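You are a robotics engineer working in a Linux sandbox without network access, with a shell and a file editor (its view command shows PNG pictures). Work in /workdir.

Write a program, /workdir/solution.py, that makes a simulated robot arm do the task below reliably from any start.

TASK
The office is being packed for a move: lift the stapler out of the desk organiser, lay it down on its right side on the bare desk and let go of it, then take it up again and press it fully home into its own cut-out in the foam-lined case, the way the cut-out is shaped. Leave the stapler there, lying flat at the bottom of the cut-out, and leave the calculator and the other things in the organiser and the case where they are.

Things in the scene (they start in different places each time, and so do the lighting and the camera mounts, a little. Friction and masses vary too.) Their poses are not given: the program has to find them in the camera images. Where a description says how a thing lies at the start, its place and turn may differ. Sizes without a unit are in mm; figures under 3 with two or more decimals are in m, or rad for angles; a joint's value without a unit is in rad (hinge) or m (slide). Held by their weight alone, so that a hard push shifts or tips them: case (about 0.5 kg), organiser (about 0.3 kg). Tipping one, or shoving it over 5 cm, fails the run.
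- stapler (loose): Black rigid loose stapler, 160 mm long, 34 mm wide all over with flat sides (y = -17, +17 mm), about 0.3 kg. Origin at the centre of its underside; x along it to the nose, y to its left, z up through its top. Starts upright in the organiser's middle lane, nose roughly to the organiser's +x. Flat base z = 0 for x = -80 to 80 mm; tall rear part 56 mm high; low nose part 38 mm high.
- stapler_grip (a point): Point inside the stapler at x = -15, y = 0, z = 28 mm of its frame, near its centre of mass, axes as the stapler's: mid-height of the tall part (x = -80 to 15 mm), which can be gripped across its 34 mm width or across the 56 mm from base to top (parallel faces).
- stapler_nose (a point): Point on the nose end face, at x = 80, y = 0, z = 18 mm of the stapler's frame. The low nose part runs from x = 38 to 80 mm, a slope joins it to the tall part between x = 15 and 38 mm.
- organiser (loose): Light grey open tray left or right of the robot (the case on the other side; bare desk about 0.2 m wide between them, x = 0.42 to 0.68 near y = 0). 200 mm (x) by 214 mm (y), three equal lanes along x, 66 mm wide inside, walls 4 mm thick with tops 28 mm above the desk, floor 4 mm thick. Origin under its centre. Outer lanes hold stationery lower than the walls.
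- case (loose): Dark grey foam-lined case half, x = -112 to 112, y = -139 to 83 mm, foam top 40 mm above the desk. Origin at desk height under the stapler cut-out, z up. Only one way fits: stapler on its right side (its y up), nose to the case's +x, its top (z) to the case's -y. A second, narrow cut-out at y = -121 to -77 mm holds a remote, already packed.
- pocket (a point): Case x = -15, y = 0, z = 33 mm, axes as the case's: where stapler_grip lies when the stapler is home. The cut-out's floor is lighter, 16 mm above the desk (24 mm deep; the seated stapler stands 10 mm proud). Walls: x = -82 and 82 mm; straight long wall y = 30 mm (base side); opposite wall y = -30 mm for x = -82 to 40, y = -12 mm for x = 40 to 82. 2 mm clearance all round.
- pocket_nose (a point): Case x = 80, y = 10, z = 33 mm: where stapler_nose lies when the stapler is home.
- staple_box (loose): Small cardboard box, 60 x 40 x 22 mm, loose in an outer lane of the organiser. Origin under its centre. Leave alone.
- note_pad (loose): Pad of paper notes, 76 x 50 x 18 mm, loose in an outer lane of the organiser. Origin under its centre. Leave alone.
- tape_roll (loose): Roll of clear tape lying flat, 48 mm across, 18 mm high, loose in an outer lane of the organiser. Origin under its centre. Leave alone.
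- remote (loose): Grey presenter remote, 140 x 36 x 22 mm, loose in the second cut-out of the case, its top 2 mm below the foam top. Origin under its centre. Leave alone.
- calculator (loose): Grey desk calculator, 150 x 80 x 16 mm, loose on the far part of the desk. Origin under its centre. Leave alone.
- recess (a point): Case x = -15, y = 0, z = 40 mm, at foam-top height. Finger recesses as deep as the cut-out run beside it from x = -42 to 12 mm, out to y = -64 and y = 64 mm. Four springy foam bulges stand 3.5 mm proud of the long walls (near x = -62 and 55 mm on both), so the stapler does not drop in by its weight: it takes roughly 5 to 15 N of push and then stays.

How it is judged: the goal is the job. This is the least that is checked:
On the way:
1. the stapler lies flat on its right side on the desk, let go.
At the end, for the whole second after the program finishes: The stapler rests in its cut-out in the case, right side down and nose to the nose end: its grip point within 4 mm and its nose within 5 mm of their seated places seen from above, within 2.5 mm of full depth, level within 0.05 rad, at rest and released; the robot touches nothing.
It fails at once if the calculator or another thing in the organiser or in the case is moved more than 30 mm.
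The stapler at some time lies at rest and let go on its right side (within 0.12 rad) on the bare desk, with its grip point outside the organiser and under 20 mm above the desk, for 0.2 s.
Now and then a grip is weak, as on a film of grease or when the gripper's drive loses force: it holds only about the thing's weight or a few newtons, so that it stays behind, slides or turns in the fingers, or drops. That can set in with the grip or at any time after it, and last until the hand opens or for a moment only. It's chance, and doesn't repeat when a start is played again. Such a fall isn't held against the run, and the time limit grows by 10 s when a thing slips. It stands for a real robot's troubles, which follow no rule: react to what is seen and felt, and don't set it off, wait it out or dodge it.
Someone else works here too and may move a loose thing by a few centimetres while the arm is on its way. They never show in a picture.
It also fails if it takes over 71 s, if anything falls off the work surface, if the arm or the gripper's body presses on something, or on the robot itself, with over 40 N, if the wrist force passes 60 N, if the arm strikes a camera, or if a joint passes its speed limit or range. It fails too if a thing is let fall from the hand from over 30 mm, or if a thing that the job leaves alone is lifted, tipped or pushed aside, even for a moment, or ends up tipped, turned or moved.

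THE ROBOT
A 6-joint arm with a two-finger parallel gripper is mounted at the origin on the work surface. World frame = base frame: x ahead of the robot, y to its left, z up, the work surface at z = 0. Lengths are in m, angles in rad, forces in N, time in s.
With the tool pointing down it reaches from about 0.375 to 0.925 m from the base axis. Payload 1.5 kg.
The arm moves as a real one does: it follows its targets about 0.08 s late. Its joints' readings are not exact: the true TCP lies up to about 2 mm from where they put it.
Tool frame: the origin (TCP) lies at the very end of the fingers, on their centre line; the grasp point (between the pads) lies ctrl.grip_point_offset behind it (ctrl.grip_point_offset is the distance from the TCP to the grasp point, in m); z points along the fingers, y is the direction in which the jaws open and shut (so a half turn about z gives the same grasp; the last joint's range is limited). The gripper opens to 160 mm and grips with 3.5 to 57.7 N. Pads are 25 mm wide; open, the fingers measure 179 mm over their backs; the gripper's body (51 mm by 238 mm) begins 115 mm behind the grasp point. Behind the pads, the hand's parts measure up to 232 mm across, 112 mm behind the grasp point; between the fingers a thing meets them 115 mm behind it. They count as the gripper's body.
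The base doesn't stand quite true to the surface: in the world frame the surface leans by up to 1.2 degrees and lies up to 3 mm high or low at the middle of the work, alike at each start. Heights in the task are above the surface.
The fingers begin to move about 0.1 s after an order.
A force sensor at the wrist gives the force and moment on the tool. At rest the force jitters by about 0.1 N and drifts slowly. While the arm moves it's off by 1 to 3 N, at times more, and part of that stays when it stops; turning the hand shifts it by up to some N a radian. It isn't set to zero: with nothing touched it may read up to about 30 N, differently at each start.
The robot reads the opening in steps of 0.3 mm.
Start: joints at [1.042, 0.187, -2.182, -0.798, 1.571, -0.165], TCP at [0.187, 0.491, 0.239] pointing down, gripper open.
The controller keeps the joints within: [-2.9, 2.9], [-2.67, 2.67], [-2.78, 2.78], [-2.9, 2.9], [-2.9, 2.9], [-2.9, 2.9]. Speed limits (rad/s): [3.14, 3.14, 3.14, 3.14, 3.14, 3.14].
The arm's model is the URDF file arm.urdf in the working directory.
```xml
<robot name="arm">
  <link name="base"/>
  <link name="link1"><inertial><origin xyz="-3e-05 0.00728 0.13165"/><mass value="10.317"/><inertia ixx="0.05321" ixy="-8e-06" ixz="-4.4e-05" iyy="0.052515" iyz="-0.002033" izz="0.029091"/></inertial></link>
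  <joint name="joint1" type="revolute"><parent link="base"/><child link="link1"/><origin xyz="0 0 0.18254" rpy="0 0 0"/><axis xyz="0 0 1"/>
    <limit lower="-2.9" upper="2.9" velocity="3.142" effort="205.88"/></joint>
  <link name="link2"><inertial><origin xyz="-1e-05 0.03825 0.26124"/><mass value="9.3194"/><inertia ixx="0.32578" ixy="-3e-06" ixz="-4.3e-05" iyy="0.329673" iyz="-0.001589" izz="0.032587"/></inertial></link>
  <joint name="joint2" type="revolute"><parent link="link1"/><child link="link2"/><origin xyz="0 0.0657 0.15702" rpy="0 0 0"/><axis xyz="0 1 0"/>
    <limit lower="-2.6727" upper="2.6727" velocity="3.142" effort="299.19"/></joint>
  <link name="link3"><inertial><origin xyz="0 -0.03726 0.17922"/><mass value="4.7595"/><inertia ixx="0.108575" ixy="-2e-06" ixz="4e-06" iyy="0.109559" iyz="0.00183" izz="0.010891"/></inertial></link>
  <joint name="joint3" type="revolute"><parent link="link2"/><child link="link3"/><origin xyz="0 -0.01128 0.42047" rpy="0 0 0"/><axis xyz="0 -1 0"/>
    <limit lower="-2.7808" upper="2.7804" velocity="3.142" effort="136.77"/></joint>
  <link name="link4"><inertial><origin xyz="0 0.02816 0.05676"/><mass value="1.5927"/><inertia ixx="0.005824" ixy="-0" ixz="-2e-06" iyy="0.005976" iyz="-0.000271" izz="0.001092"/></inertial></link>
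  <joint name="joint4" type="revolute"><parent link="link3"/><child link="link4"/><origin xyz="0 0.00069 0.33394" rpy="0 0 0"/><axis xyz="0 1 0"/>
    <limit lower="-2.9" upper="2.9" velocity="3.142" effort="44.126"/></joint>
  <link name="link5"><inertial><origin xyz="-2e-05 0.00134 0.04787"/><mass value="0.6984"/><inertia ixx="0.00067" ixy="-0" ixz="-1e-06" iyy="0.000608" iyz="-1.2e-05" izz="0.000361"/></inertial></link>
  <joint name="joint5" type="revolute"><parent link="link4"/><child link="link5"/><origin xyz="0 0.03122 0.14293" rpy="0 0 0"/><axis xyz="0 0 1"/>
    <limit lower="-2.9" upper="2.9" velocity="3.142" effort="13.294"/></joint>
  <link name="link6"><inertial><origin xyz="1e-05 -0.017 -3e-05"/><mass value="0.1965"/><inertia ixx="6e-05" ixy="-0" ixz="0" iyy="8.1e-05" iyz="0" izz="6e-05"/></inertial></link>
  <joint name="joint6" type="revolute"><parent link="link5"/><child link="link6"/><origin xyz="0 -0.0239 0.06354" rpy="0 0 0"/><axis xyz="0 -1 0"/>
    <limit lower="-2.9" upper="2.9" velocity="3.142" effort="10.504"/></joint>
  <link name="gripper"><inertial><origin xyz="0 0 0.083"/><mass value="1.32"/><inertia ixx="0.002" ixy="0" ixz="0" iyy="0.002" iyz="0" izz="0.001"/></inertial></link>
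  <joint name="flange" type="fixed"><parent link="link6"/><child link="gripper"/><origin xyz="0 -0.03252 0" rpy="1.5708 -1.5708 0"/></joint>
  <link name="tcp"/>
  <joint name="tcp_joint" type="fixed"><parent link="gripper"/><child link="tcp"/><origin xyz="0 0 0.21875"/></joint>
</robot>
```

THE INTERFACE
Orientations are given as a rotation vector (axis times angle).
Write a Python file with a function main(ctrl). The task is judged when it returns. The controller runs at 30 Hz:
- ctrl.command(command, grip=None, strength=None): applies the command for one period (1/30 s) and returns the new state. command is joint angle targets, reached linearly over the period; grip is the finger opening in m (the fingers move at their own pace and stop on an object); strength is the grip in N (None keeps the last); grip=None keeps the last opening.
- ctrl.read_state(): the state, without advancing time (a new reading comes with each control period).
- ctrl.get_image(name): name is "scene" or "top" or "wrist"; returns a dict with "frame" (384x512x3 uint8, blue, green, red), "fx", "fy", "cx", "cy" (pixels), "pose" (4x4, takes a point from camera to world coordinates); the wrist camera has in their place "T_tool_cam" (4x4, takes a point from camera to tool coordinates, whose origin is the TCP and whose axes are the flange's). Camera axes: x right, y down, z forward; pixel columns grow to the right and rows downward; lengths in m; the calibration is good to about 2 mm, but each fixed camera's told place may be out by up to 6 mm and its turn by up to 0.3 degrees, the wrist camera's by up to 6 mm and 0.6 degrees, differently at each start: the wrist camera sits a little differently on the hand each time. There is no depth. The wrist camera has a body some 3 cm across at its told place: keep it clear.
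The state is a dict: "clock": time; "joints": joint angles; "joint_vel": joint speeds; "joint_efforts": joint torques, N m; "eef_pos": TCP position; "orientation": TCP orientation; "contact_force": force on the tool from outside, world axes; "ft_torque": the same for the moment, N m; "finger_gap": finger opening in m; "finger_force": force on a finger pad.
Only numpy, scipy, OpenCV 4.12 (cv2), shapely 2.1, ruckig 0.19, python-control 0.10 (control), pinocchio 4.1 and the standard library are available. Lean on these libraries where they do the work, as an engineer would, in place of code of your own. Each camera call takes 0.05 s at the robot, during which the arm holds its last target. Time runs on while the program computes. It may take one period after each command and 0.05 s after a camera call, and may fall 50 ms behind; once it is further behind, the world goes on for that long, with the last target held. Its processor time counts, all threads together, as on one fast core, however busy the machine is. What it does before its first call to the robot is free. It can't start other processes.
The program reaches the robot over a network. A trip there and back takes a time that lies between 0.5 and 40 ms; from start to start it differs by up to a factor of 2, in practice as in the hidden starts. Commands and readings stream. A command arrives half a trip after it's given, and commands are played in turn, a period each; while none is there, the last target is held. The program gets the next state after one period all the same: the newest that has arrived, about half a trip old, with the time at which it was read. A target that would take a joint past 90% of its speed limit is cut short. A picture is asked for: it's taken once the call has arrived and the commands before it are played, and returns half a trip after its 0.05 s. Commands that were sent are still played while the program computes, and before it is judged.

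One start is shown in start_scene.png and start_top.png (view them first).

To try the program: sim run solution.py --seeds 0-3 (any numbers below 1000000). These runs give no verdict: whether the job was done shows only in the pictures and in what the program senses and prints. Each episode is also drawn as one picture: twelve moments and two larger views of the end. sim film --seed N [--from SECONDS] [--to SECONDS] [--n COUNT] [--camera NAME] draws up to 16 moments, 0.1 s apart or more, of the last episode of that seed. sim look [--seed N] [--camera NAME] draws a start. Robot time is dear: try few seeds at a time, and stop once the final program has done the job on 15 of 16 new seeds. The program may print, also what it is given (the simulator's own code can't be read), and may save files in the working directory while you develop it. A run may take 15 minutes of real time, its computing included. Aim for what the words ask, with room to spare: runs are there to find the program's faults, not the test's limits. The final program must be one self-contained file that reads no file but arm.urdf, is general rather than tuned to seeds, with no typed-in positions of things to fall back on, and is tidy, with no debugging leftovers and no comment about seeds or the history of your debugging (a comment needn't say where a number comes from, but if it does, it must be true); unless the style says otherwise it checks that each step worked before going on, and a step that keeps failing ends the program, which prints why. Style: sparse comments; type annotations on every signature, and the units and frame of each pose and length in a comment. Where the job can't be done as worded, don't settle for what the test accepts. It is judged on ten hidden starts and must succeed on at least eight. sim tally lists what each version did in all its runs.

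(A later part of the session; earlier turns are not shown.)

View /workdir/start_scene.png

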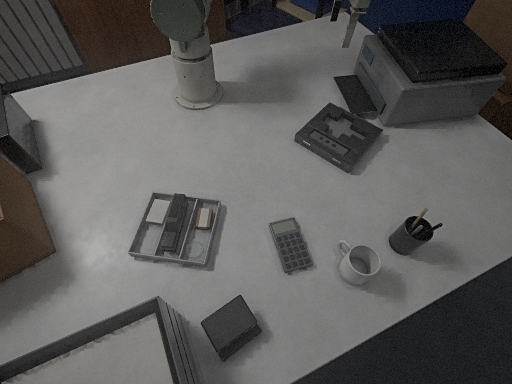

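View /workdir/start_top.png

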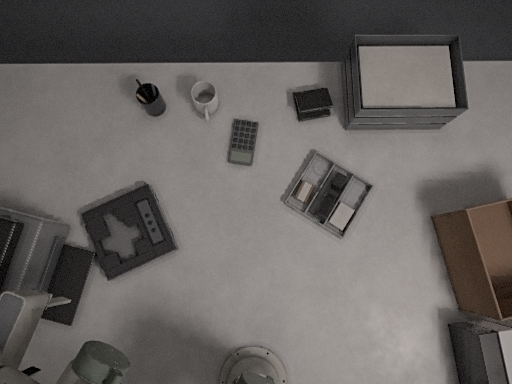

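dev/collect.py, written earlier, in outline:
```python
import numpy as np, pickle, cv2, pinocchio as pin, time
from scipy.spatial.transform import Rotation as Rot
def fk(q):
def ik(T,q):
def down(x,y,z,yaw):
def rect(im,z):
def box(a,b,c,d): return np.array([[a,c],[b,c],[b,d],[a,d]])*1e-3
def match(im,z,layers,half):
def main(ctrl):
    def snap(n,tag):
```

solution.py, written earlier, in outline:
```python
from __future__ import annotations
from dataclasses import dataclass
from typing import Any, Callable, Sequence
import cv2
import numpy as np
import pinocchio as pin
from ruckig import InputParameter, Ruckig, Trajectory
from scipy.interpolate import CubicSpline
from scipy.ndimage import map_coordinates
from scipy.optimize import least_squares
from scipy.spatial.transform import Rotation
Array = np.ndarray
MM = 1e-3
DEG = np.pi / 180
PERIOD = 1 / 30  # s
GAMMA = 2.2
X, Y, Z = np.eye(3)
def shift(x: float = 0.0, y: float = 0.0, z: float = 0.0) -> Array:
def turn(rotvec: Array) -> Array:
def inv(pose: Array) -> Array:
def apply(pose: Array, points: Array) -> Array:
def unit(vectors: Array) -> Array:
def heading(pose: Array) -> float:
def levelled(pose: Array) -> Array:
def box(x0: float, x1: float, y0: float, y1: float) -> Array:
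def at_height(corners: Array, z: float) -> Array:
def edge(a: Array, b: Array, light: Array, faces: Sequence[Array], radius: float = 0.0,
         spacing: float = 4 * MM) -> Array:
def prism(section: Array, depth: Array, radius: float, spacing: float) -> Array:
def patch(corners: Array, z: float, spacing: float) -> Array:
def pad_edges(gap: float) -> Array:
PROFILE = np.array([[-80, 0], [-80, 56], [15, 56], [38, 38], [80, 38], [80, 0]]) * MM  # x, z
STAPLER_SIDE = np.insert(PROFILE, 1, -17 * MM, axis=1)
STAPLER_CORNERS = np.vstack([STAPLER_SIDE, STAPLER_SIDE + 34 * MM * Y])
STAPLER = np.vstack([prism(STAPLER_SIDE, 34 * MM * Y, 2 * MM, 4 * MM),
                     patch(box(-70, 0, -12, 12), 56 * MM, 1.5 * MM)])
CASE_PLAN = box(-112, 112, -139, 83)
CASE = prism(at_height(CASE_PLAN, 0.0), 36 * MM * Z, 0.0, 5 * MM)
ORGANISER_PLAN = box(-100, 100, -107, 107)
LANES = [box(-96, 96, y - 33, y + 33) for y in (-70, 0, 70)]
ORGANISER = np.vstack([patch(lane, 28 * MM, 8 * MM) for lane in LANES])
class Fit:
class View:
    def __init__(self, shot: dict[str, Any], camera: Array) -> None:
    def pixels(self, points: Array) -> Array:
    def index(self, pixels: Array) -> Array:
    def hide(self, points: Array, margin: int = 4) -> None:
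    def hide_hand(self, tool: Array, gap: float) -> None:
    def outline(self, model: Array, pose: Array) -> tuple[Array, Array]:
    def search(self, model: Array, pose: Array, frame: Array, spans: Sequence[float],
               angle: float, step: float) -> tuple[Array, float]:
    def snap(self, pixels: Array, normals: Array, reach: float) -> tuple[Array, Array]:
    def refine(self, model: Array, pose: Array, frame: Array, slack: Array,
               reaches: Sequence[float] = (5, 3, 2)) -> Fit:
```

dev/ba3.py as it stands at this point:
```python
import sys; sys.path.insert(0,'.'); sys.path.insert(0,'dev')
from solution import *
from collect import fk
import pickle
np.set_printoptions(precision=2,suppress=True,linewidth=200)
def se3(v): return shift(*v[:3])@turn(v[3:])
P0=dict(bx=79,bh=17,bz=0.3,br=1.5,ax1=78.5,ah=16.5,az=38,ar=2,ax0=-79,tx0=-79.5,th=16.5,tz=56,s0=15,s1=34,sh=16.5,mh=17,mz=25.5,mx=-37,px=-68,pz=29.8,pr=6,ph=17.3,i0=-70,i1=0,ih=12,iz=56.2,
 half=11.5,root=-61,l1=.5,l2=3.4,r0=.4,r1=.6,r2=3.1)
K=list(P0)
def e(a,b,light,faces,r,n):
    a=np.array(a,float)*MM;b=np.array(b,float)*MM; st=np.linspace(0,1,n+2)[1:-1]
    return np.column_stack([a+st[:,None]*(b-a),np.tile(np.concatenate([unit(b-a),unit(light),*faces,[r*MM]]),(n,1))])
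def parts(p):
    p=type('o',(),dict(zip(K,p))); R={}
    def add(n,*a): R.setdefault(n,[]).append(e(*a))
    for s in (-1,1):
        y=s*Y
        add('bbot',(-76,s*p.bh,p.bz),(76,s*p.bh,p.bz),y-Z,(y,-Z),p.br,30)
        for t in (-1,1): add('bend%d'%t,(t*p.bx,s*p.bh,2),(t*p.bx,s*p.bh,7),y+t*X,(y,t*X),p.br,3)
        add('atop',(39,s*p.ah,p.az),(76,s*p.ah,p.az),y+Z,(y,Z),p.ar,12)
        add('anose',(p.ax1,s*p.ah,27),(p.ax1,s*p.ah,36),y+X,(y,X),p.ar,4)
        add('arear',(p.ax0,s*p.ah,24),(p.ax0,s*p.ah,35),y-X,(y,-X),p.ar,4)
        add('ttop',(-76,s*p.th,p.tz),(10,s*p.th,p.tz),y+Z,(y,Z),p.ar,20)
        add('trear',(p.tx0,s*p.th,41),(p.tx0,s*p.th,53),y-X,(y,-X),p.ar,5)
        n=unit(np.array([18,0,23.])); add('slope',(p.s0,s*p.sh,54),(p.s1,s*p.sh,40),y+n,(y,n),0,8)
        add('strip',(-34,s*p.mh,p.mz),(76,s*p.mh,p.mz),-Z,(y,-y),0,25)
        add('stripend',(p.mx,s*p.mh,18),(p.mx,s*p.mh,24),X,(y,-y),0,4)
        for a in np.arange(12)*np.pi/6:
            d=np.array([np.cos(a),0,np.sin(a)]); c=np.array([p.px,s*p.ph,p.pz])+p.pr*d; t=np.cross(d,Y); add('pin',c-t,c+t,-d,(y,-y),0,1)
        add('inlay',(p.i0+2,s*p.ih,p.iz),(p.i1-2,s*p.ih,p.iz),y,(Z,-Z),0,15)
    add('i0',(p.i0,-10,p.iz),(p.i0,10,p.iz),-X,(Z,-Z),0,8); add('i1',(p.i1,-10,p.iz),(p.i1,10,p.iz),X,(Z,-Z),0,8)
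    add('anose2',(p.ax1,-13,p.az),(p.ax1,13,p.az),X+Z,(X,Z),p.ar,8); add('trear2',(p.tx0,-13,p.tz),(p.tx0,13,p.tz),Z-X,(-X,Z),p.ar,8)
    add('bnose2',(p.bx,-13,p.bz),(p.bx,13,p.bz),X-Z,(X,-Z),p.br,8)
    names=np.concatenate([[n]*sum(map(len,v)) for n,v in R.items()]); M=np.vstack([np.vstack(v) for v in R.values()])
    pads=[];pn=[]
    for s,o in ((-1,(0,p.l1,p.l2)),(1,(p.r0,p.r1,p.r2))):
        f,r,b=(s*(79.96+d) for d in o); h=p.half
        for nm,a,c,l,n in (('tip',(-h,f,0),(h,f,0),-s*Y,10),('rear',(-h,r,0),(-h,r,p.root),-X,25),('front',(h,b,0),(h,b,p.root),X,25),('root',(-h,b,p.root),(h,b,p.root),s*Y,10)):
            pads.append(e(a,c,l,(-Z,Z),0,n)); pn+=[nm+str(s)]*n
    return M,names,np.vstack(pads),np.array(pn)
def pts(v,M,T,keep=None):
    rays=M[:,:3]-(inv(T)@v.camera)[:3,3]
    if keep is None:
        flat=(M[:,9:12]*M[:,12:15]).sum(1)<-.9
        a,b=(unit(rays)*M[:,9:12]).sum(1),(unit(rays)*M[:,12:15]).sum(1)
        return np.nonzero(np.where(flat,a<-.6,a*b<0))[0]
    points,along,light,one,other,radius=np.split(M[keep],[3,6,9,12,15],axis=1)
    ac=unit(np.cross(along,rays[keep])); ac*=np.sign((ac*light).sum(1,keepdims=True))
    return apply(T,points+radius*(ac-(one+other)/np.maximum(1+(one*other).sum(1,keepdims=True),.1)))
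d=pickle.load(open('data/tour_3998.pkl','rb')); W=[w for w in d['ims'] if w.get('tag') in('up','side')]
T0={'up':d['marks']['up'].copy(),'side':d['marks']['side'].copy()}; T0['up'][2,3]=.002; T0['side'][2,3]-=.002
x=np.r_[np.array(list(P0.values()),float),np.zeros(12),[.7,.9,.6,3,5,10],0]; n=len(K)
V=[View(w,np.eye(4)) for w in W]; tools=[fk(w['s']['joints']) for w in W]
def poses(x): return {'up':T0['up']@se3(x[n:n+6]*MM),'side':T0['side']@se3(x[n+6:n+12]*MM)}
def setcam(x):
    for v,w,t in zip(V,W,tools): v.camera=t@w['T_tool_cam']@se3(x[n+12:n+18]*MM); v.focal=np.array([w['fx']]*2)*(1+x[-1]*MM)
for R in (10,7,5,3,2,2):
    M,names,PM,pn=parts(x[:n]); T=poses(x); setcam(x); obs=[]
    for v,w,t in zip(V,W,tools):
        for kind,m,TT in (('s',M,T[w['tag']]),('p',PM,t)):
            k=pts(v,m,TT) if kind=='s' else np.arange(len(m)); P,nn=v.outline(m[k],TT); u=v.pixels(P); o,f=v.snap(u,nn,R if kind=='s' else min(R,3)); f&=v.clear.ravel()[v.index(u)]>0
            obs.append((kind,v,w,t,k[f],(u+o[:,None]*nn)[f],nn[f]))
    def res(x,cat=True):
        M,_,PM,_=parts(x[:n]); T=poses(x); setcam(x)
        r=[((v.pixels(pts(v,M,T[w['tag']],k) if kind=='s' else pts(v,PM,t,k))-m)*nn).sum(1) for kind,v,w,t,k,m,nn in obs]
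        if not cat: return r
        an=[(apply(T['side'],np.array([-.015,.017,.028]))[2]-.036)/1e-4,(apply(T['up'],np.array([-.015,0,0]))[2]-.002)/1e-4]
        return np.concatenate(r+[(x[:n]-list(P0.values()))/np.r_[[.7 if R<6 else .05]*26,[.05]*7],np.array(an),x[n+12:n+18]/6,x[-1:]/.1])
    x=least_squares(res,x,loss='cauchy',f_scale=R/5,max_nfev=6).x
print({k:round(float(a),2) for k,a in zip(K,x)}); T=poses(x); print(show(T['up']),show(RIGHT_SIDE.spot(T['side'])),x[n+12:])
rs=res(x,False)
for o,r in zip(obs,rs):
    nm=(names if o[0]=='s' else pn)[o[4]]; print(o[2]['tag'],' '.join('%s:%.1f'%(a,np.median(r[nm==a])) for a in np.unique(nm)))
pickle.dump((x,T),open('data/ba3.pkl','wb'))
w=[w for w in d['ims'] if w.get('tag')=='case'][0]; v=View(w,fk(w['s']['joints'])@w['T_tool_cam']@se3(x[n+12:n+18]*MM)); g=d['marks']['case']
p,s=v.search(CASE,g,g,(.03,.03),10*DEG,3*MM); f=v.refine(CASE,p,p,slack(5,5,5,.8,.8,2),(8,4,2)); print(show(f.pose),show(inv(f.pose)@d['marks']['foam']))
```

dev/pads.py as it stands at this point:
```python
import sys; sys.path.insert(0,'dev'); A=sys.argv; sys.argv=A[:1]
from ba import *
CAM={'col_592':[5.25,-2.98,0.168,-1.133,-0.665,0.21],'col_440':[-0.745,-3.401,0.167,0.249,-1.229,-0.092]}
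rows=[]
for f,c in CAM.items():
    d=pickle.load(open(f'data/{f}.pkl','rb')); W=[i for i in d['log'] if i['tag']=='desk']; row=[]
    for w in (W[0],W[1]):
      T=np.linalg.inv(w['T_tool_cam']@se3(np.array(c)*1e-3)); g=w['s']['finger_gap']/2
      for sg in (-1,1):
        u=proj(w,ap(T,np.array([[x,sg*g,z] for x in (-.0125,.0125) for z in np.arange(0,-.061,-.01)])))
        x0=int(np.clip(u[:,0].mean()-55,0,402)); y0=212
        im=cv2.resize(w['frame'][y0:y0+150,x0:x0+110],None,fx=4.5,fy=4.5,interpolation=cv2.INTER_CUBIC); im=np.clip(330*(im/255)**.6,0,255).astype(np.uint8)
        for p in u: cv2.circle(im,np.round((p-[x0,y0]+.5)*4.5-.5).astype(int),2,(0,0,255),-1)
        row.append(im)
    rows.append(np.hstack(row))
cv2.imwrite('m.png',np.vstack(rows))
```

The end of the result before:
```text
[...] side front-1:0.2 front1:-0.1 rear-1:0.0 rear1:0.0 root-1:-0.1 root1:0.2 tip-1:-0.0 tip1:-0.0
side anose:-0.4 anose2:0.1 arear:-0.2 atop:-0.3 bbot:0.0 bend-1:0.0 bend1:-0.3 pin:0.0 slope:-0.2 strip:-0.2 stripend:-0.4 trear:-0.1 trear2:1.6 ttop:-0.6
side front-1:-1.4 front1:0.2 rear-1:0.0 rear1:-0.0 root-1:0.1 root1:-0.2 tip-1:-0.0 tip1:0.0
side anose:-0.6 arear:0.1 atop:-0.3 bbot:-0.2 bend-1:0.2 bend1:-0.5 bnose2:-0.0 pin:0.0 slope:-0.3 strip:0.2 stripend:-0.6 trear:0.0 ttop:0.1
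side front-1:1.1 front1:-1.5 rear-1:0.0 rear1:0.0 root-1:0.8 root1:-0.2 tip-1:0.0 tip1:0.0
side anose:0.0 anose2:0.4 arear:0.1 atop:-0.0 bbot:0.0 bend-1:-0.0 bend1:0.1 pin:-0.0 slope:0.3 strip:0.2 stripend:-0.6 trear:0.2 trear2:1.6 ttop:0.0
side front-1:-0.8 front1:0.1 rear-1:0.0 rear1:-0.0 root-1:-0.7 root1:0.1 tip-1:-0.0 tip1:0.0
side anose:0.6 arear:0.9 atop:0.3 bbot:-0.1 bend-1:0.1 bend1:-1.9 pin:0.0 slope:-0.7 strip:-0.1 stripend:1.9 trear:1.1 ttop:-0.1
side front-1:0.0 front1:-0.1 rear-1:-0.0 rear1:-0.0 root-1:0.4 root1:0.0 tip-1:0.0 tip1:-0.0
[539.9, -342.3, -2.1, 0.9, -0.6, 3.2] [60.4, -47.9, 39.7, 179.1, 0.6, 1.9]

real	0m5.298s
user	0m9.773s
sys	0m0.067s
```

```bash
cd /workdir; python3 - <<'E'
s=open('dev/ba3.py').read()
s=s.replace("bx=79,bh=17,bz=0.3,br=1.5,ax1=78.5,ah=16.5,az=38,ar=2,ax0=-79,tx0=-79.5,th=16.5,tz=56,s0=15,s1=34,sh=16.5,mh=17,mz=25.5,mx=-37,px=-68,pz=29.8,pr=6,ph=17.3,i0=-70,i1=0","bx=80,bh=17,bz=0,br=2.5,ax1=80,ah=17,az=38,ar=3,ax0=-80,tx0=-80,th=17,tz=56,s0=16.5,s1=34.5,sh=17,mh=17,mz=24.5,mx=-35.5,px=-66,pz=30,pr=6,ph=17.3,i0=-70,i1=0")
s=s.replace("T0['side'][2,3]-=.002","T0=pickle.load(open('data/ba3.pkl','rb'))[1]").replace("[.7,.9,.6,3,5,10]","[1.3,.85,1.3,3,0,11]").replace("(10,7,5,3,2,2)","(3,3,2,2)").replace("pickle.dump((x,T),open('data/ba3.pkl'","pickle.dump((x,T),open('data/ba4.pkl'")
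s=s.replace("f&=v.clear","o+=float(sys.argv[1]); f&=v.clear").replace("np.array(an),","np.repeat(an,int(sys.argv[2]))/10,").replace("x[-1:]/.1","x[-1:]/float(sys.argv[3])")
s=s.replace("    nm=(names if","    if o[0]=='p' or len(sys.argv)<5: continue\n    nm=(names if")
s+='''
print('cost',np.mean(np.log1p((np.concatenate(rs)/.4)**2)))
out=[]
for v,w in zip(V,W):
    im=cv2.resize(w['frame'][30:360,100:400],None,fx=2.2,fy=2.2,interpolation=cv2.INTER_CUBIC); im=np.clip(300*(im/255)**.7,0,255).astype(np.uint8); M=parts(x[:n])[0]; TT=T[w['tag']]
    for u in v.pixels(pts(v,M,TT,pts(v,M,TT))): cv2.circle(im,np.round((u-[100,30]+.5)*2.2-.5).astype(int),1,(0,0,255),-1)
    out.append(im)
cv2.imwrite('m.png',np.vstack([np.hstack([out[i] for i in r]) for r in((1,2,4),(7,8,10))]))
'''
open('dev/ba3.py','w').write(s)
E
for a in "0 0 0.001" "0 0 10" "0.3 0 0.001" "0 100 0.001 v"; do echo == $a; python3 dev/ba3.py $a; done
```

View /workdir/m.png

```text
== 0 0 0.001
{'bx': 80.22, 'bh': 17.34, 'bz': -0.18, 'br': 2.75, 'ax1': 79.97, 'ah': 16.91, 'az': 38.1, 'ar': 3.45, 'ax0': -79.89, 'tx0': -80.11, 'th': 16.99, 'tz': 56.35, 's0': 15.45, 's1': 33.68, 'sh': 17.15, 'mh': 17.01, 'mz': 24.54, 'mx': -34.49, 'px': -65.85, 'pz': 30.13, 'pr': 5.73, 'ph': 17.29, 'i0': -70.58, 'i1': -0.54, 'ih': 12.59, 'iz': 56.17, 'half': 11.17, 'root': -58.42, 'l1': 0.34, 'l2': 5.2, 'r0': 0.89, 'r1': -0.29, 'r2': 3.02}
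[510.1, -20.3, 0.7, 0.1, -0.5, 49.7] [496.7, -29.2, 0.5, 0.2, -0.5, 48.5] [ 1.21  0.7   2.38  2.55 -0.05 11.36  0.  ]
[539.7, -342.3, -2.9, 0.9, -0.6, 3.1] [60.6, -47.9, 40.5, 179.1, 0.6, 1.9]
cost 0.48337149315104583
== 0 0 10
{'bx': 80.25, 'bh': 17.28, 'bz': -0.22, 'br': 2.39, 'ax1': 80.07, 'ah': 16.91, 'az': 38.06, 'ar': 3.06, 'ax0': -79.93, 'tx0': -79.99, 'th': 16.99, 'tz': 56.35, 's0': 16.35, 's1': 34.35, 'sh': 17.13, 'mh': 16.97, 'mz': 24.52, 'mx': -35.36, 'px': -65.99, 'pz': 30.09, 'pr': 5.78, 'ph': 17.3, 'i0': -70.3, 'i1': -0.23, 'ih': 12.62, 'iz': 56.36, 'half': 11.76, 'root': -60.75, 'l1': 0.58, 'l2': 3.86, 'r0': 1.34, 'r1': 0.43, 'r2': 2.32}
[510.1, -20.7, 0.9, 0.1, -0.5, 49.7] [496.8, -29.4, 0.5, 0.3, -0.5, 48.5] [ 1.46  0.98  1.76  3.1  -0.12 10.87  0.13]
[539.7, -342.5, -2.2, 0.9, -0.6, 3.2] [60.5, -47.7, 39.8, 179.1, 0.6, 1.8]
cost 0.5733585823605689
== 0.3 0 0.001
{'bx': 80.42, 'bh': 17.49, 'bz': -0.34, 'br': 2.37, 'ax1': 80.24, 'ah': 17.09, 'az': 38.2, 'ar': 3.0, 'ax0': -79.97, 'tx0': -80.13, 'th': 17.16, 'tz': 56.45, 's0': 16.37, 's1': 34.37, 'sh': 17.33, 'mh': 16.96, 'mz': 24.27, 'mx': -35.4, 'px': -65.97, 'pz': 30.09, 'pr': 5.54, 'ph': 17.28, 'i0': -70.46, 'i1': -0.11, 'ih': 12.82, 'iz': 56.37, 'half': 11.94, 'root': -60.8, 'l1': 0.84, 'l2': 4.14, 'r0': 1.59, 'r1': 0.5, 'r2': 2.2}
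[510.0, -20.6, 0.9, 0.1, -0.5, 49.7] [496.7, -29.3, 0.5, 0.3, -0.5, 48.5] [ 1.31  0.92  1.73  3.04 -0.21 10.83  0.  ]
[539.8, -342.3, -2.2, 0.9, -0.6, 3.2] [60.5, -47.9, 39.8, 179.1, 0.6, 1.8]
cost 0.5433029549501878
== 0 100 0.001 v
{'bx': 80.21, 'bh': 17.32, 'bz': -0.2, 'br': 2.38, 'ax1': 80.04, 'ah': 16.89, 'az': 38.04, 'ar': 3.03, 'ax0': -79.95, 'tx0': -80.02, 'th': 16.98, 'tz': 56.31, 's0': 16.4, 's1': 34.4, 'sh': 17.08, 'mh': 16.95, 'mz': 24.49, 'mx': -35.42, 'px': -66.01, 'pz': 30.06, 'pr': 5.8, 'ph': 17.29, 'i0': -70.23, 'i1': -0.15, 'ih': 12.58, 'iz': 56.31, 'half': 11.71, 'root': -60.91, 'l1': 0.47, 'l2': 3.95, 'r0': 0.69, 'r1': 0.8, 'r2': 2.4}
[510.1, -20.6, 1.3, 0.1, -0.5, 49.7] [496.8, -29.3, 0.8, 0.3, -0.5, 48.5] [ 1.36  0.99  1.5   3.02 -0.09 10.94 -0.  ]
up anose2:-0.5 atop:-0.0 i0:-0.4 i1:0.2 inlay:0.2 slope:-0.3 trear2:0.1 ttop:-0.1
up anose2:-0.0 atop:0.0 i0:-0.8 i1:1.0 inlay:-0.1 slope:-0.2 trear2:-0.1 ttop:-0.0
up anose:0.1 anose2:-0.4 arear:-2.2 atop:-0.2 bbot:0.1 bend-1:0.2 bend1:-0.1 i0:-0.3 i1:0.1 inlay:0.1 slope:-0.0 trear:1.3 trear2:-0.0 ttop:0.0
up anose:-0.0 anose2:-0.7 arear:-2.1 atop:0.0 bbot:-0.1 bend-1:0.1 bend1:-0.4 i0:-0.1 i1:0.4 inlay:-0.2 slope:0.1 trear:1.3 trear2:0.4 ttop:0.1
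up anose:0.6 anose2:0.3 arear:1.0 atop:0.7 bbot:-0.2 bend-1:0.0 bend1:0.2 i0:-0.4 i1:0.2 inlay:-0.5 slope:0.9 trear:0.9 trear2:0.1 ttop:0.6
up anose2:-1.1 atop:-0.1 i0:-0.0 i1:-0.7 inlay:-0.0 slope:-0.1 trear2:-0.0 ttop:-0.0
side anose:-0.3 arear:-0.0 atop:-0.1 bbot:0.1 bend-1:-0.2 bend1:-0.2 pin:-0.2 slope:1.5 strip:0.0 stripend:-0.0 trear:-0.2 ttop:-0.1
side anose:0.1 arear:-0.3 atop:0.3 bbot:-0.2 bend-1:-0.3 bend1:0.1 pin:-0.1 strip:-0.3 stripend:0.4 trear:-0.4 ttop:0.3
side anose:-0.3 anose2:0.5 arear:-0.2 atop:-0.0 bbot:-0.2 bend-1:-0.1 bend1:-0.5 pin:-0.1 slope:0.8 strip:-0.5 stripend:-1.0 trear:-0.4 trear2:1.6 ttop:-0.4
side anose:-0.7 arear:0.3 atop:-0.2 bbot:-0.2 bend-1:0.3 bend1:-0.9 bnose2:-0.1 pin:-0.1 slope:0.5 strip:0.2 stripend:-1.5 trear:-0.0 ttop:0.2
side anose:0.0 anose2:0.4 arear:0.3 atop:-0.0 bbot:0.3 bend-1:-0.1 bend1:-0.1 pin:-0.2 slope:0.9 strip:0.3 stripend:-1.2 trear:0.2 trear2:1.5 ttop:-0.0
side anose:-1.9 arear:0.5 atop:0.4 bbot:-0.3 bend-1:-0.4 bend1:-1.6 pin:-0.0 slope:0.4 strip:-0.3 stripend:-0.1 trear:0.4 ttop:0.0
[539.8, -342.4, -2.0, 0.9, -0.6, 3.2] [60.5, -47.8, 39.6, 179.1, 0.6, 1.9]
cost 0.8296333482091667
```

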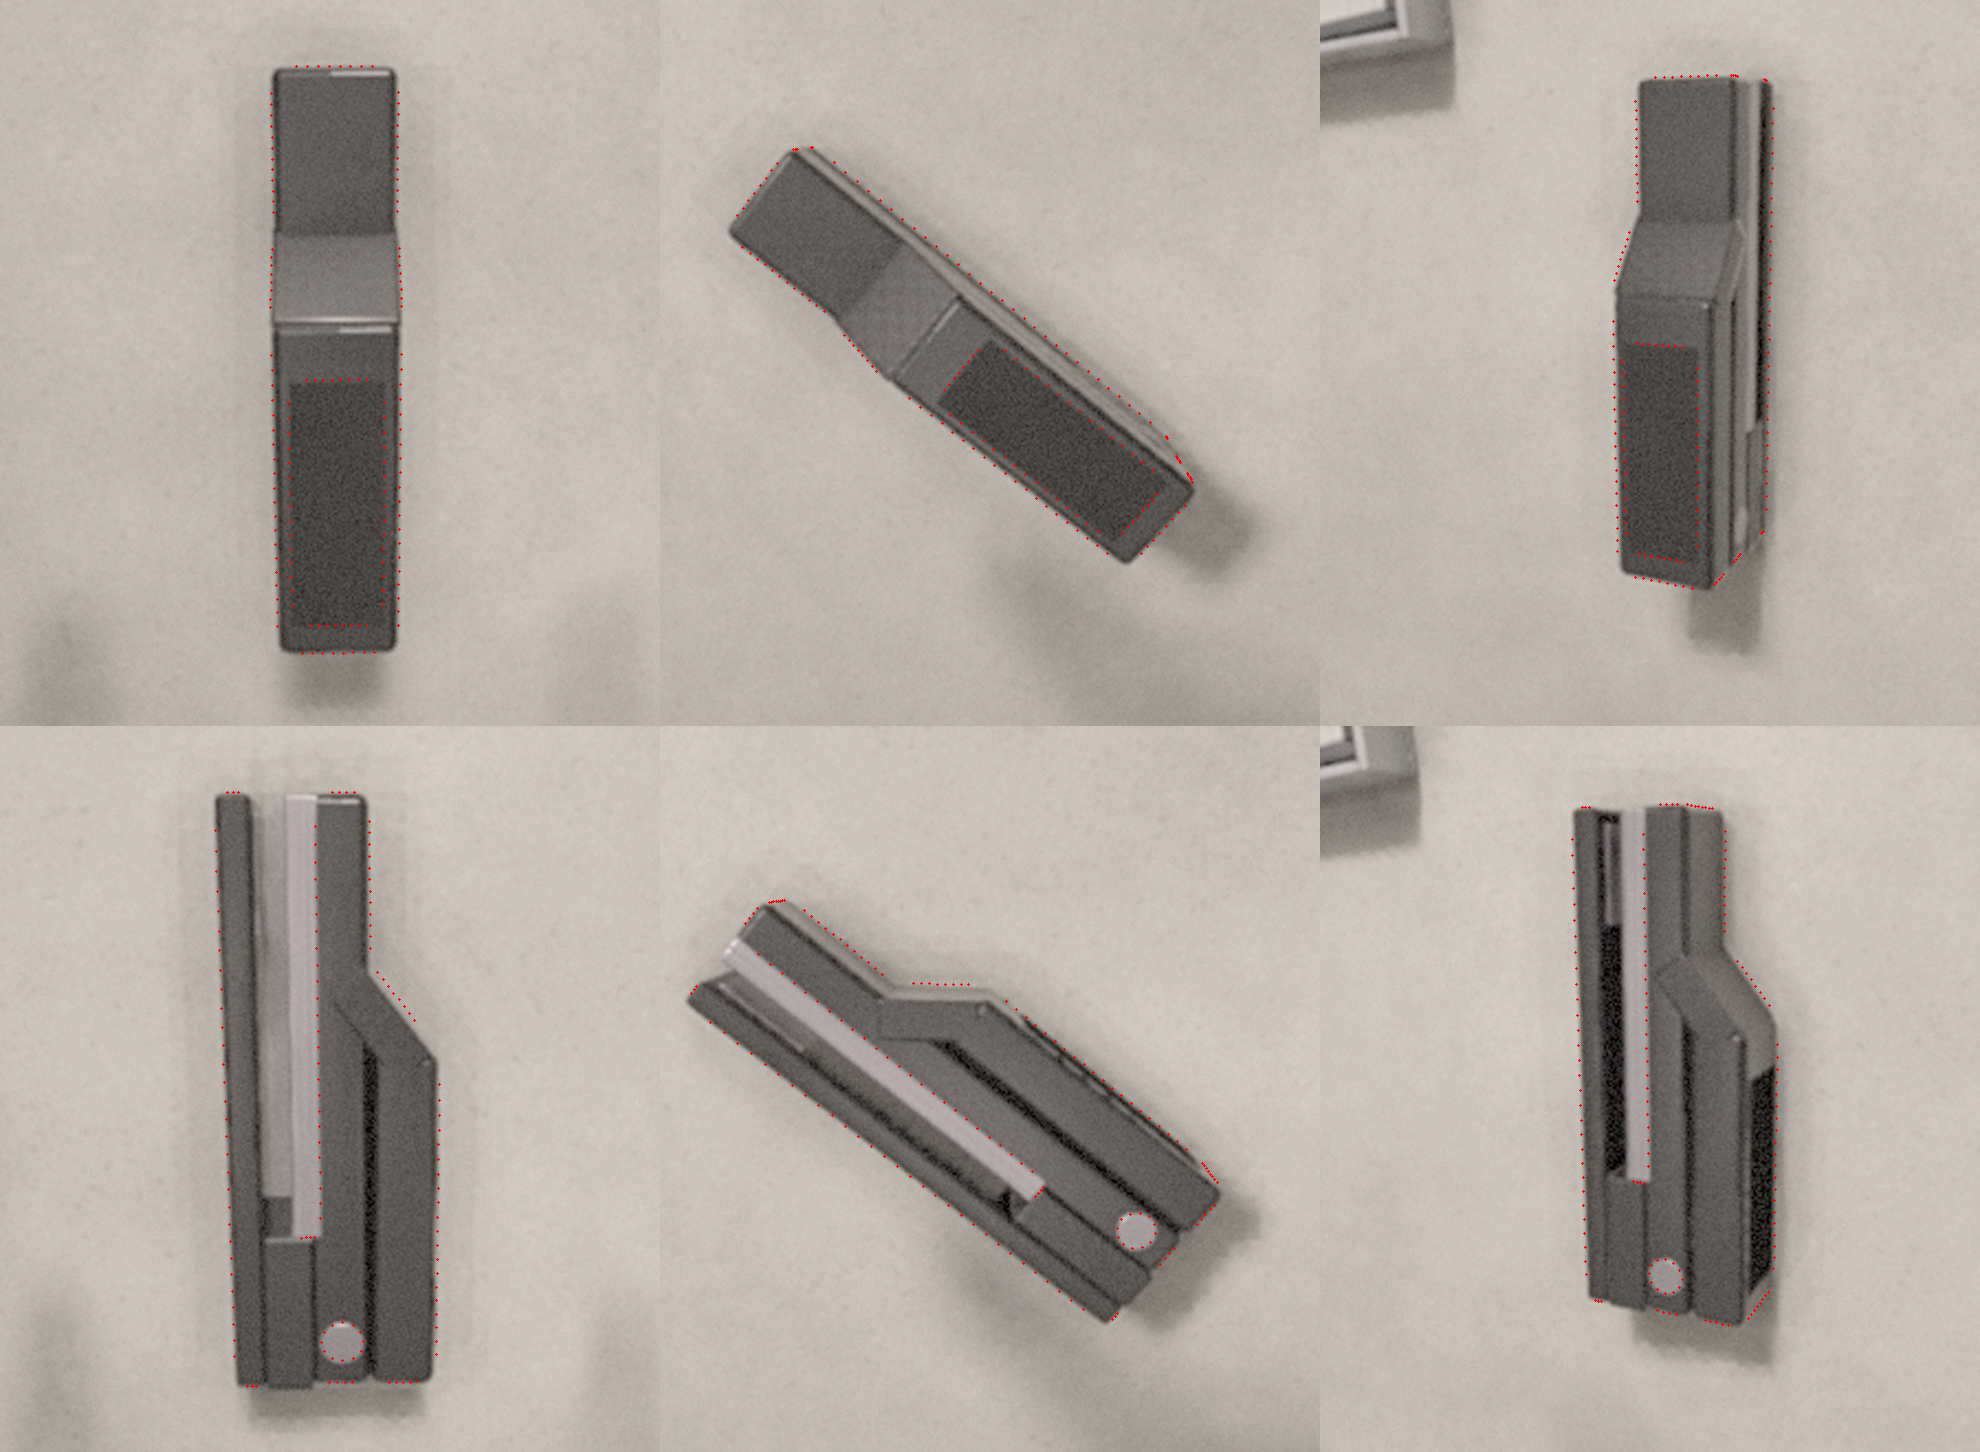

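```bash
cd /workdir; python3 - <<'E'
s=open('dev/ba3.py').read()
s=s.replace("    x=least_squares(res,x,loss='cauchy',f_scale=R/5,max_nfev=6).x\n","""    no=sum(len(o[4]) for o in obs); r=res(x); J=np.stack([(res(x+1e-3*e_)-r)/1e-3 for e_ in np.eye(len(x))],1); dx=np.zeros(len(x))
    for it in range(15):
        rr=r+J@dx; w_=np.ones(len(r)); w_[:no]=1/np.sqrt(1+(rr[:no]/(R/5))**2); dx=-np.linalg.lstsq(J*w_[:,None],r*w_,rcond=None)[0]
    x=x+dx
""").replace("o+=float(sys.argv[1]); ","").replace("import pickle","import pickle,solution; solution.GAMMA=float(sys.argv[1])").replace("(3,3,2,2)","(3,3,3,2,2,2)").replace("s0=16.5,s1=34.5","s0=15.5,s1=33.5").replace("mx=-35.5","mx=-34.5")
open('dev/ba3.py','w').write(s)
E
for a in "2.2 0 0.001" "1.5 0 0.001" "1 0 10" "1 100 0.001" "1 0 0.001 v"; do echo == $a; python3 dev/ba3.py $a; done
```

```text
== 2.2 0 0.001
{'bx': 79.98, 'bh': 17.24, 'bz': -0.12, 'br': 2.75, 'ax1': 79.76, 'ah': 16.84, 'az': 38.02, 'ar': 3.35, 'ax0': -79.64, 'tx0': -79.8, 'th': 16.92, 'tz': 56.24, 's0': 15.38, 's1': 33.38, 'sh': 17.09, 'mh': 16.92, 'mz': 24.57, 'mx': -34.36, 'px': -65.61, 'pz': 30.15, 'pr': 5.72, 'ph': 17.24, 'i0': -70.23, 'i1': -0.34, 'ih': 12.57, 'iz': 56.15, 'half': 11.62, 'root': -61.02, 'l1': 0.39, 'l2': 3.48, 'r0': 0.4, 'r1': 0.63, 'r2': 3.08}
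[509.9, -20.3, 0.8, -0.0, -0.7, 50.3] [496.7, -29.1, 0.6, -0.0, -0.6, 49.0] [-0.42  0.23  3.32  0.86  4.64  1.53 -0.  ]
[539.3, -342.2, -3.8, 0.8, -0.5, 3.8] [60.4, -48.6, 41.4, 179.2, 0.5, 1.3]
cost 0.5010195681499119
== 1.5 0 0.001
{'bx': 79.81, 'bh': 17.14, 'bz': 0.08, 'br': 2.81, 'ax1': 79.57, 'ah': 16.61, 'az': 37.96, 'ar': 3.33, 'ax0': -79.54, 'tx0': -79.66, 'th': 16.73, 'tz': 56.11, 's0': 15.31, 's1': 33.3, 'sh': 16.92, 'mh': 16.95, 'mz': 24.77, 'mx': -34.5, 'px': -65.57, 'pz': 30.16, 'pr': 5.89, 'ph': 17.23, 'i0': -70.16, 'i1': -0.44, 'ih': 12.5, 'iz': 56.11, 'half': 11.49, 'root': -60.99, 'l1': 0.43, 'l2': 3.41, 'r0': 0.41, 'r1': 0.66, 'r2': 3.06}
[510.0, -20.2, 0.8, -0.1, -0.7, 50.3] [496.6, -29.1, 0.5, 0.1, -0.6, 49.0] [-0.61  0.06  3.63  0.3   5.43  1.2  -0.  ]
[539.1, -342.4, -4.4, 0.7, -0.5, 3.8] [60.5, -48.6, 42.0, 179.3, 0.5, 1.2]
cost 0.4577228248704406
== 1 0 10
{'bx': 79.56, 'bh': 17.05, 'bz': 0.3, 'br': 2.91, 'ax1': 79.36, 'ah': 16.42, 'az': 37.89, 'ar': 3.33, 'ax0': -79.39, 'tx0': -79.45, 'th': 16.57, 'tz': 56.0, 's0': 15.19, 's1': 33.19, 'sh': 16.78, 'mh': 16.95, 'mz': 24.93, 'mx': -34.67, 'px': -65.45, 'pz': 30.23, 'pr': 6.06, 'ph': 17.27, 'i0': -70.0, 'i1': -0.44, 'ih': 12.42, 'iz': 56.14, 'half': 11.37, 'root': -60.98, 'l1': 0.45, 'l2': 3.38, 'r0': 0.42, 'r1': 0.69, 'r2': 3.03}
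[510.0, -20.2, 0.7, -0.1, -0.8, 50.3] [496.5, -29.0, 0.3, 0.2, -0.5, 49.1] [-0.73  0.02  3.04  0.23  6.02  0.91  4.35]
[539.2, -342.5, -4.1, 0.7, -0.5, 3.8] [60.4, -48.5, 41.7, 179.3, 0.5, 1.2]
cost 0.46802273779295267
== 1 100 0.001
{'bx': 79.53, 'bh': 17.25, 'bz': 0.38, 'br': 3.2, 'ax1': 79.46, 'ah': 16.37, 'az': 37.64, 'ar': 3.92, 'ax0': -79.1, 'tx0': -79.04, 'th': 16.48, 'tz': 55.7, 's0': 14.67, 's1': 32.73, 'sh': 16.71, 'mh': 15.96, 'mz': 25.02, 'mx': -34.66, 'px': -65.34, 'pz': 30.34, 'pr': 6.03, 'ph': 16.56, 'i0': -69.78, 'i1': -0.27, 'ih': 12.44, 'iz': 55.16, 'half': 11.37, 'root': -60.97, 'l1': 0.44, 'l2': 3.37, 'r0': 0.42, 'r1': 0.69, 'r2': 3.03}
[509.9, -20.4, 2.1, -0.1, -0.7, 50.3] [497.4, -29.8, 1.9, -2.0, -0.6, 49.0] [-0.48 -0.11  3.87 -0.46  4.9   1.17  0.  ]
[538.9, -342.3, -4.9, 0.8, -0.4, 3.8] [60.7, -48.6, 42.6, 179.2, 0.4, 1.2]
cost 0.48777098797770874
== 1 0 0.001 v
{'bx': 79.65, 'bh': 17.06, 'bz': 0.24, 'br': 2.87, 'ax1': 79.45, 'ah': 16.43, 'az': 37.87, 'ar': 3.32, 'ax0': -79.46, 'tx0': -79.53, 'th': 16.58, 'tz': 56.01, 's0': 15.23, 's1': 33.23, 'sh': 16.8, 'mh': 16.97, 'mz': 24.91, 'mx': -34.68, 'px': -65.51, 'pz': 30.21, 'pr': 6.06, 'ph': 17.29, 'i0': -70.07, 'i1': -0.43, 'ih': 12.44, 'iz': 56.14, 'half': 11.37, 'root': -60.97, 'l1': 0.45, 'l2': 3.37, 'r0': 0.43, 'r1': 0.69, 'r2': 3.03}
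[510.0, -20.2, 0.7, -0.1, -0.8, 50.3] [496.5, -29.1, 0.4, 0.2, -0.5, 49.1] [-0.72 -0.05  3.88 -0.06  5.96  0.9   0.  ]
up anose2:-0.0 atop:-0.0 i0:-0.4 i1:0.1 inlay:0.3 slope:-0.1 trear2:-0.1 ttop:-0.0
up anose2:0.2 atop:0.0 i0:-0.4 i1:0.5 inlay:-0.1 slope:-0.1 trear2:-0.2 ttop:-0.0
up anose:-0.1 anose2:-0.1 atop:0.1 bbot:-0.1 bend-1:-0.0 bend1:-0.5 i0:0.3 i1:-0.3 inlay:0.1 slope:0.2 trear:1.2 trear2:0.0 ttop:0.1
up anose:0.0 anose2:-0.1 atop:-0.2 bbot:0.0 bend-1:0.1 bend1:-0.1 i0:-0.0 i1:0.4 inlay:-0.3 slope:-0.1 trear:1.2 trear2:0.1 ttop:-0.1
up anose:0.9 anose2:0.6 arear:0.9 atop:0.1 bbot:0.3 bend-1:-0.2 bend1:0.7 i0:-0.3 i1:-0.0 inlay:-0.0 slope:0.4 trear:0.7 trear2:0.0 ttop:0.0
up anose2:-1.3 atop:-0.2 i0:1.1 i1:-1.6 inlay:0.0 slope:0.0 trear2:0.8 ttop:-0.1
side anose:-0.1 arear:-0.2 atop:-0.1 bbot:0.6 bend-1:-0.1 bend1:0.1 pin:0.0 slope:1.0 strip:0.3 stripend:1.7 trear:-0.3 ttop:-0.2
side anose:0.1 arear:0.0 atop:0.9 bbot:-0.1 bend-1:-0.1 bend1:0.4 pin:0.1 strip:-0.6 stripend:1.0 trear:-0.1 ttop:0.5
side anose:-0.6 anose2:-0.0 arear:-0.0 atop:-0.7 bbot:0.2 bend-1:0.1 bend1:-0.5 pin:-0.1 slope:-0.3 strip:-0.1 stripend:-0.2 trear:-0.1 trear2:1.3 ttop:-0.6
side anose:-0.4 arear:0.1 atop:-0.2 bbot:-0.2 bend-1:0.0 bend1:-0.5 bnose2:-0.1 pin:0.1 slope:0.1 strip:0.2 stripend:1.0 trear:-0.0 ttop:-0.0
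side anose:0.0 anose2:0.6 arear:0.1 atop:-0.0 bbot:0.0 bend-1:0.1 bend1:0.1 pin:-0.0 slope:0.4 strip:0.1 stripend:-0.1 trear:0.1 trear2:1.8 ttop:0.2
side anose:0.6 arear:1.3 atop:0.3 bbot:-0.1 bend-1:0.5 bend1:-2.0 pin:-0.1 slope:-0.7 strip:-0.2 stripend:1.7 trear:1.1 ttop:0.0
[539.0, -342.5, -4.9, 0.7, -0.5, 3.8] [60.6, -48.5, 42.6, 179.3, 0.4, 1.2]
cost 0.47678615195197027
```

```bash
cd /workdir; cat > dev/t_cal.py <<'E'
import sys; sys.path.insert(0,'.'); sys.path.insert(0,'dev')
from solution import *
import pickle,solution; solution.GAMMA=1.5
np.set_printoptions(precision=2,suppress=True,linewidth=200)
def pads(gap,which):
    half, root, rows = 11.5 * MM, -61 * MM, []
    for side, offsets in ((-1, (0.0, 0.45, 3.4)), (1, (0.4, 0.65, 3.05))):
        face, rear, back = (side * (gap / 2 + d * MM) for d in offsets)
        for k,(a, b, light,sp) in enumerate((((-half, face, 0), (half, face, 0), -side * Y,1),((-half, rear, 0), (-half, rear, root), -X,2),((half, back, 0), (half, back, root), X,2),((-half, back, root), (half, back, root), side * Y,2),((-half,rear+side*.0002,root),(-half,back,root),-X,.6))):
            if k in which: rows.append(edge(np.array(a), np.array(b), light, (-Z, Z), 0.0, sp * MM))
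    return np.vstack(rows)
for f,key in (('col_592','log'),('col_440','log'),('tour_3998','ims')):
    W=[w for w in pickle.load(open(f'data/{f}.pkl','rb'))[key] if w['name']=='wrist' and w['s']['finger_gap']>.155]
    for which in ((0,1,2,3),(0,1,3),(0,1),(0,1,4)):
        R=[]
        for w in W:
            told=w['T_tool_cam']; v=View(w,told); m=pads(w['s']['finger_gap'],which)
            p,s=v.search(m,np.eye(4),np.eye(4),(.008,.008),0,MM); ft=v.refine(m,p,told,slack(4,4,4,.2,.2,.3),(6,3,2))
            R.append(np.r_[ft.pose[:3,3]/MM,pin.log3(ft.pose[:3,:3])/DEG,ft.support])
        R=np.array(R); print(f,which,len(R),np.median(R,0),R.std(0),R[0],R[:,6].min().round(2))
E
python3 dev/t_cal.py
```

```text
col_592 (0, 1, 2, 3) 10 [-1.93 -4.59 -1.86  0.17 -0.08 -0.16  0.9 ] [0.04 0.04 0.09 0.04 0.04 0.05 0.03] [-1.98 -4.63 -1.74  0.14 -0.16 -0.23  0.88] 0.85
col_592 (0, 1, 3) 10 [-1.87 -4.61 -1.86  0.15 -0.09 -0.21  0.91] [0.05 0.05 0.09 0.05 0.03 0.04 0.02] [-1.92 -4.65 -1.75  0.11 -0.12 -0.24  0.94] 0.89
col_592 (0, 1) 10 [-1.87 -4.61 -1.85  0.14 -0.1  -0.2   1.  ] [0.05 0.03 0.09 0.02 0.03 0.03 0.02] [-1.92 -4.61 -1.78  0.15 -0.12 -0.21  1.  ] 0.93
col_592 (0, 1, 4) 10 [-1.87 -4.61 -1.85  0.14 -0.1  -0.2   0.95] [0.05 0.03 0.09 0.02 0.03 0.03 0.02] [-1.92 -4.61 -1.79  0.15 -0.11 -0.2   0.95] 0.89
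col_440 (0, 1, 2, 3) 10 [-3.77  0.68 -0.01 -0.13  0.02  0.26  0.94] [0.07 0.05 0.11 0.06 0.03 0.09 0.06] [-3.73  0.73  0.25 -0.11 -0.03  0.23  0.94] 0.77
col_440 (0, 1, 3) 10 [-3.69  0.67  0.01 -0.14  0.01  0.26  0.92] [0.05 0.07 0.09 0.08 0.05 0.06 0.02] [-3.78  0.79  0.2  -0.   -0.14  0.35  0.9 ] 0.87
col_440 (0, 1) 10 [-3.7   0.63 -0.03 -0.18  0.01  0.24  1.  ] [0.05 0.04 0.09 0.03 0.05 0.02 0.01] [-3.78  0.71  0.08 -0.11 -0.11  0.27  0.96] 0.96
col_440 (0, 1, 4) 10 [-3.7   0.63 -0.03 -0.18  0.01  0.24  0.95] [0.05 0.04 0.08 0.04 0.05 0.02 0.01] [-3.78  0.72  0.09 -0.09 -0.14  0.28  0.92] 0.92
tour_3998 (0, 1, 2, 3) 17 [ 0.74 -0.45 -3.62  0.36 -0.12  0.06  0.85] [0.16 0.04 0.09 0.06 0.03 0.13 0.07] [ 0.7  -0.48 -3.52  0.26 -0.13 -0.14  0.78] 0.75
tour_3998 (0, 1, 3) 17 [ 0.69 -0.49 -3.58  0.29 -0.15 -0.05  0.89] [0.03 0.3  0.68 0.06 0.02 0.18 0.06] [ 0.7  -0.39 -3.58  0.39 -0.16  0.02  0.93] 0.66
tour_3998 (0, 1) 17 [ 0.69 -0.54 -3.62  0.21 -0.15 -0.11  1.  ] [0.03 0.01 0.07 0.02 0.01 0.01 0.  ] [ 0.7  -0.51 -3.61  0.23 -0.16 -0.1   1.  ] 1.0
tour_3998 (0, 1, 4) 17 [ 0.69 -0.54 -3.62  0.22 -0.14 -0.11  0.95] [0.02 0.01 0.07 0.01 0.01 0.01 0.  ] [ 0.7  -0.5  -3.61  0.23 -0.15 -0.1   0.95] 0.95
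```

```bash
cd /workdir; python3 - <<'E'
import pickle,numpy as np,sys
sys.path.insert(0,'dev'); from collect import fk
np.set_printoptions(precision=2,suppress=True)
d=pickle.load(open('data/run_8703.pkl','rb')); S=[s for _,_,s in d['tr']]
for t0,ts in ((24.7,(25.2,25.3,25.4,25.6,26,26.9)),(28.6,(29.8,)),(11.7,(12.25,))):
  b=min(S,key=lambda s:abs(s['clock']-t0))
  for t in ts:
    s=min(S,key=lambda s:abs(s['clock']-t)); R=fk(s['joints'])[:3,:3]; F=R.T@(s['contact_force']-b['contact_force']); M=R.T@(s['ft_torque']-b['ft_torque'])
    print(t,s['eef_pos'][2].round(4),F,M,[np.array([-m[1]/F[2],m[0]/F[2]])*1e3 for m in (M,M-np.cross([0,0,.21875],F))])
E
```

```text
25.2 0.0508 [ 0.07 -0.02 -0.01] [ 0.01  0.01 -0.  ] [array([ 573.8 , -498.88]), array([-474.08, -228.09])]
25.3 0.0491 [-0.97 -2.79 -5.64] [ 0.86 -0.64  0.17] [array([-112.75, -153.06]), array([-75.1 , -44.98])]
25.4 0.0476 [-0.47 -2.47 -6.06] [ 0.74 -0.49  0.17] [array([ -81.44, -122.84]), array([-64.3 , -33.65])]
25.6 0.0453 [ -2.51  -6.48 -15.73] [ 1.85 -1.08 -0.09] [array([ -68.83, -117.91]), array([-33.86, -27.73])]
26 0.0426 [ -1.59  -6.53 -16.95] [ 1.79 -0.94  0.05] [array([ -55.23, -105.48]), array([-34.72, -21.18])]
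26.9 0.0375 [ -8.48 -16.08 -35.26] [ 4.19 -2.67  0.11] [array([ -75.82, -118.7 ]), array([-23.22, -18.98])]
29.8 0.0681 [ 20.14 -12.5  -31.52] [3.17 4.64 0.2 ] [array([ 147.3 , -100.69]), array([  7.53, -13.92])]
12.25 0.0363 [  3.09 -12.92 -11.96] [3.4  0.15 0.69] [array([  12.28, -284.09]), array([-44.23, -47.84])]
```

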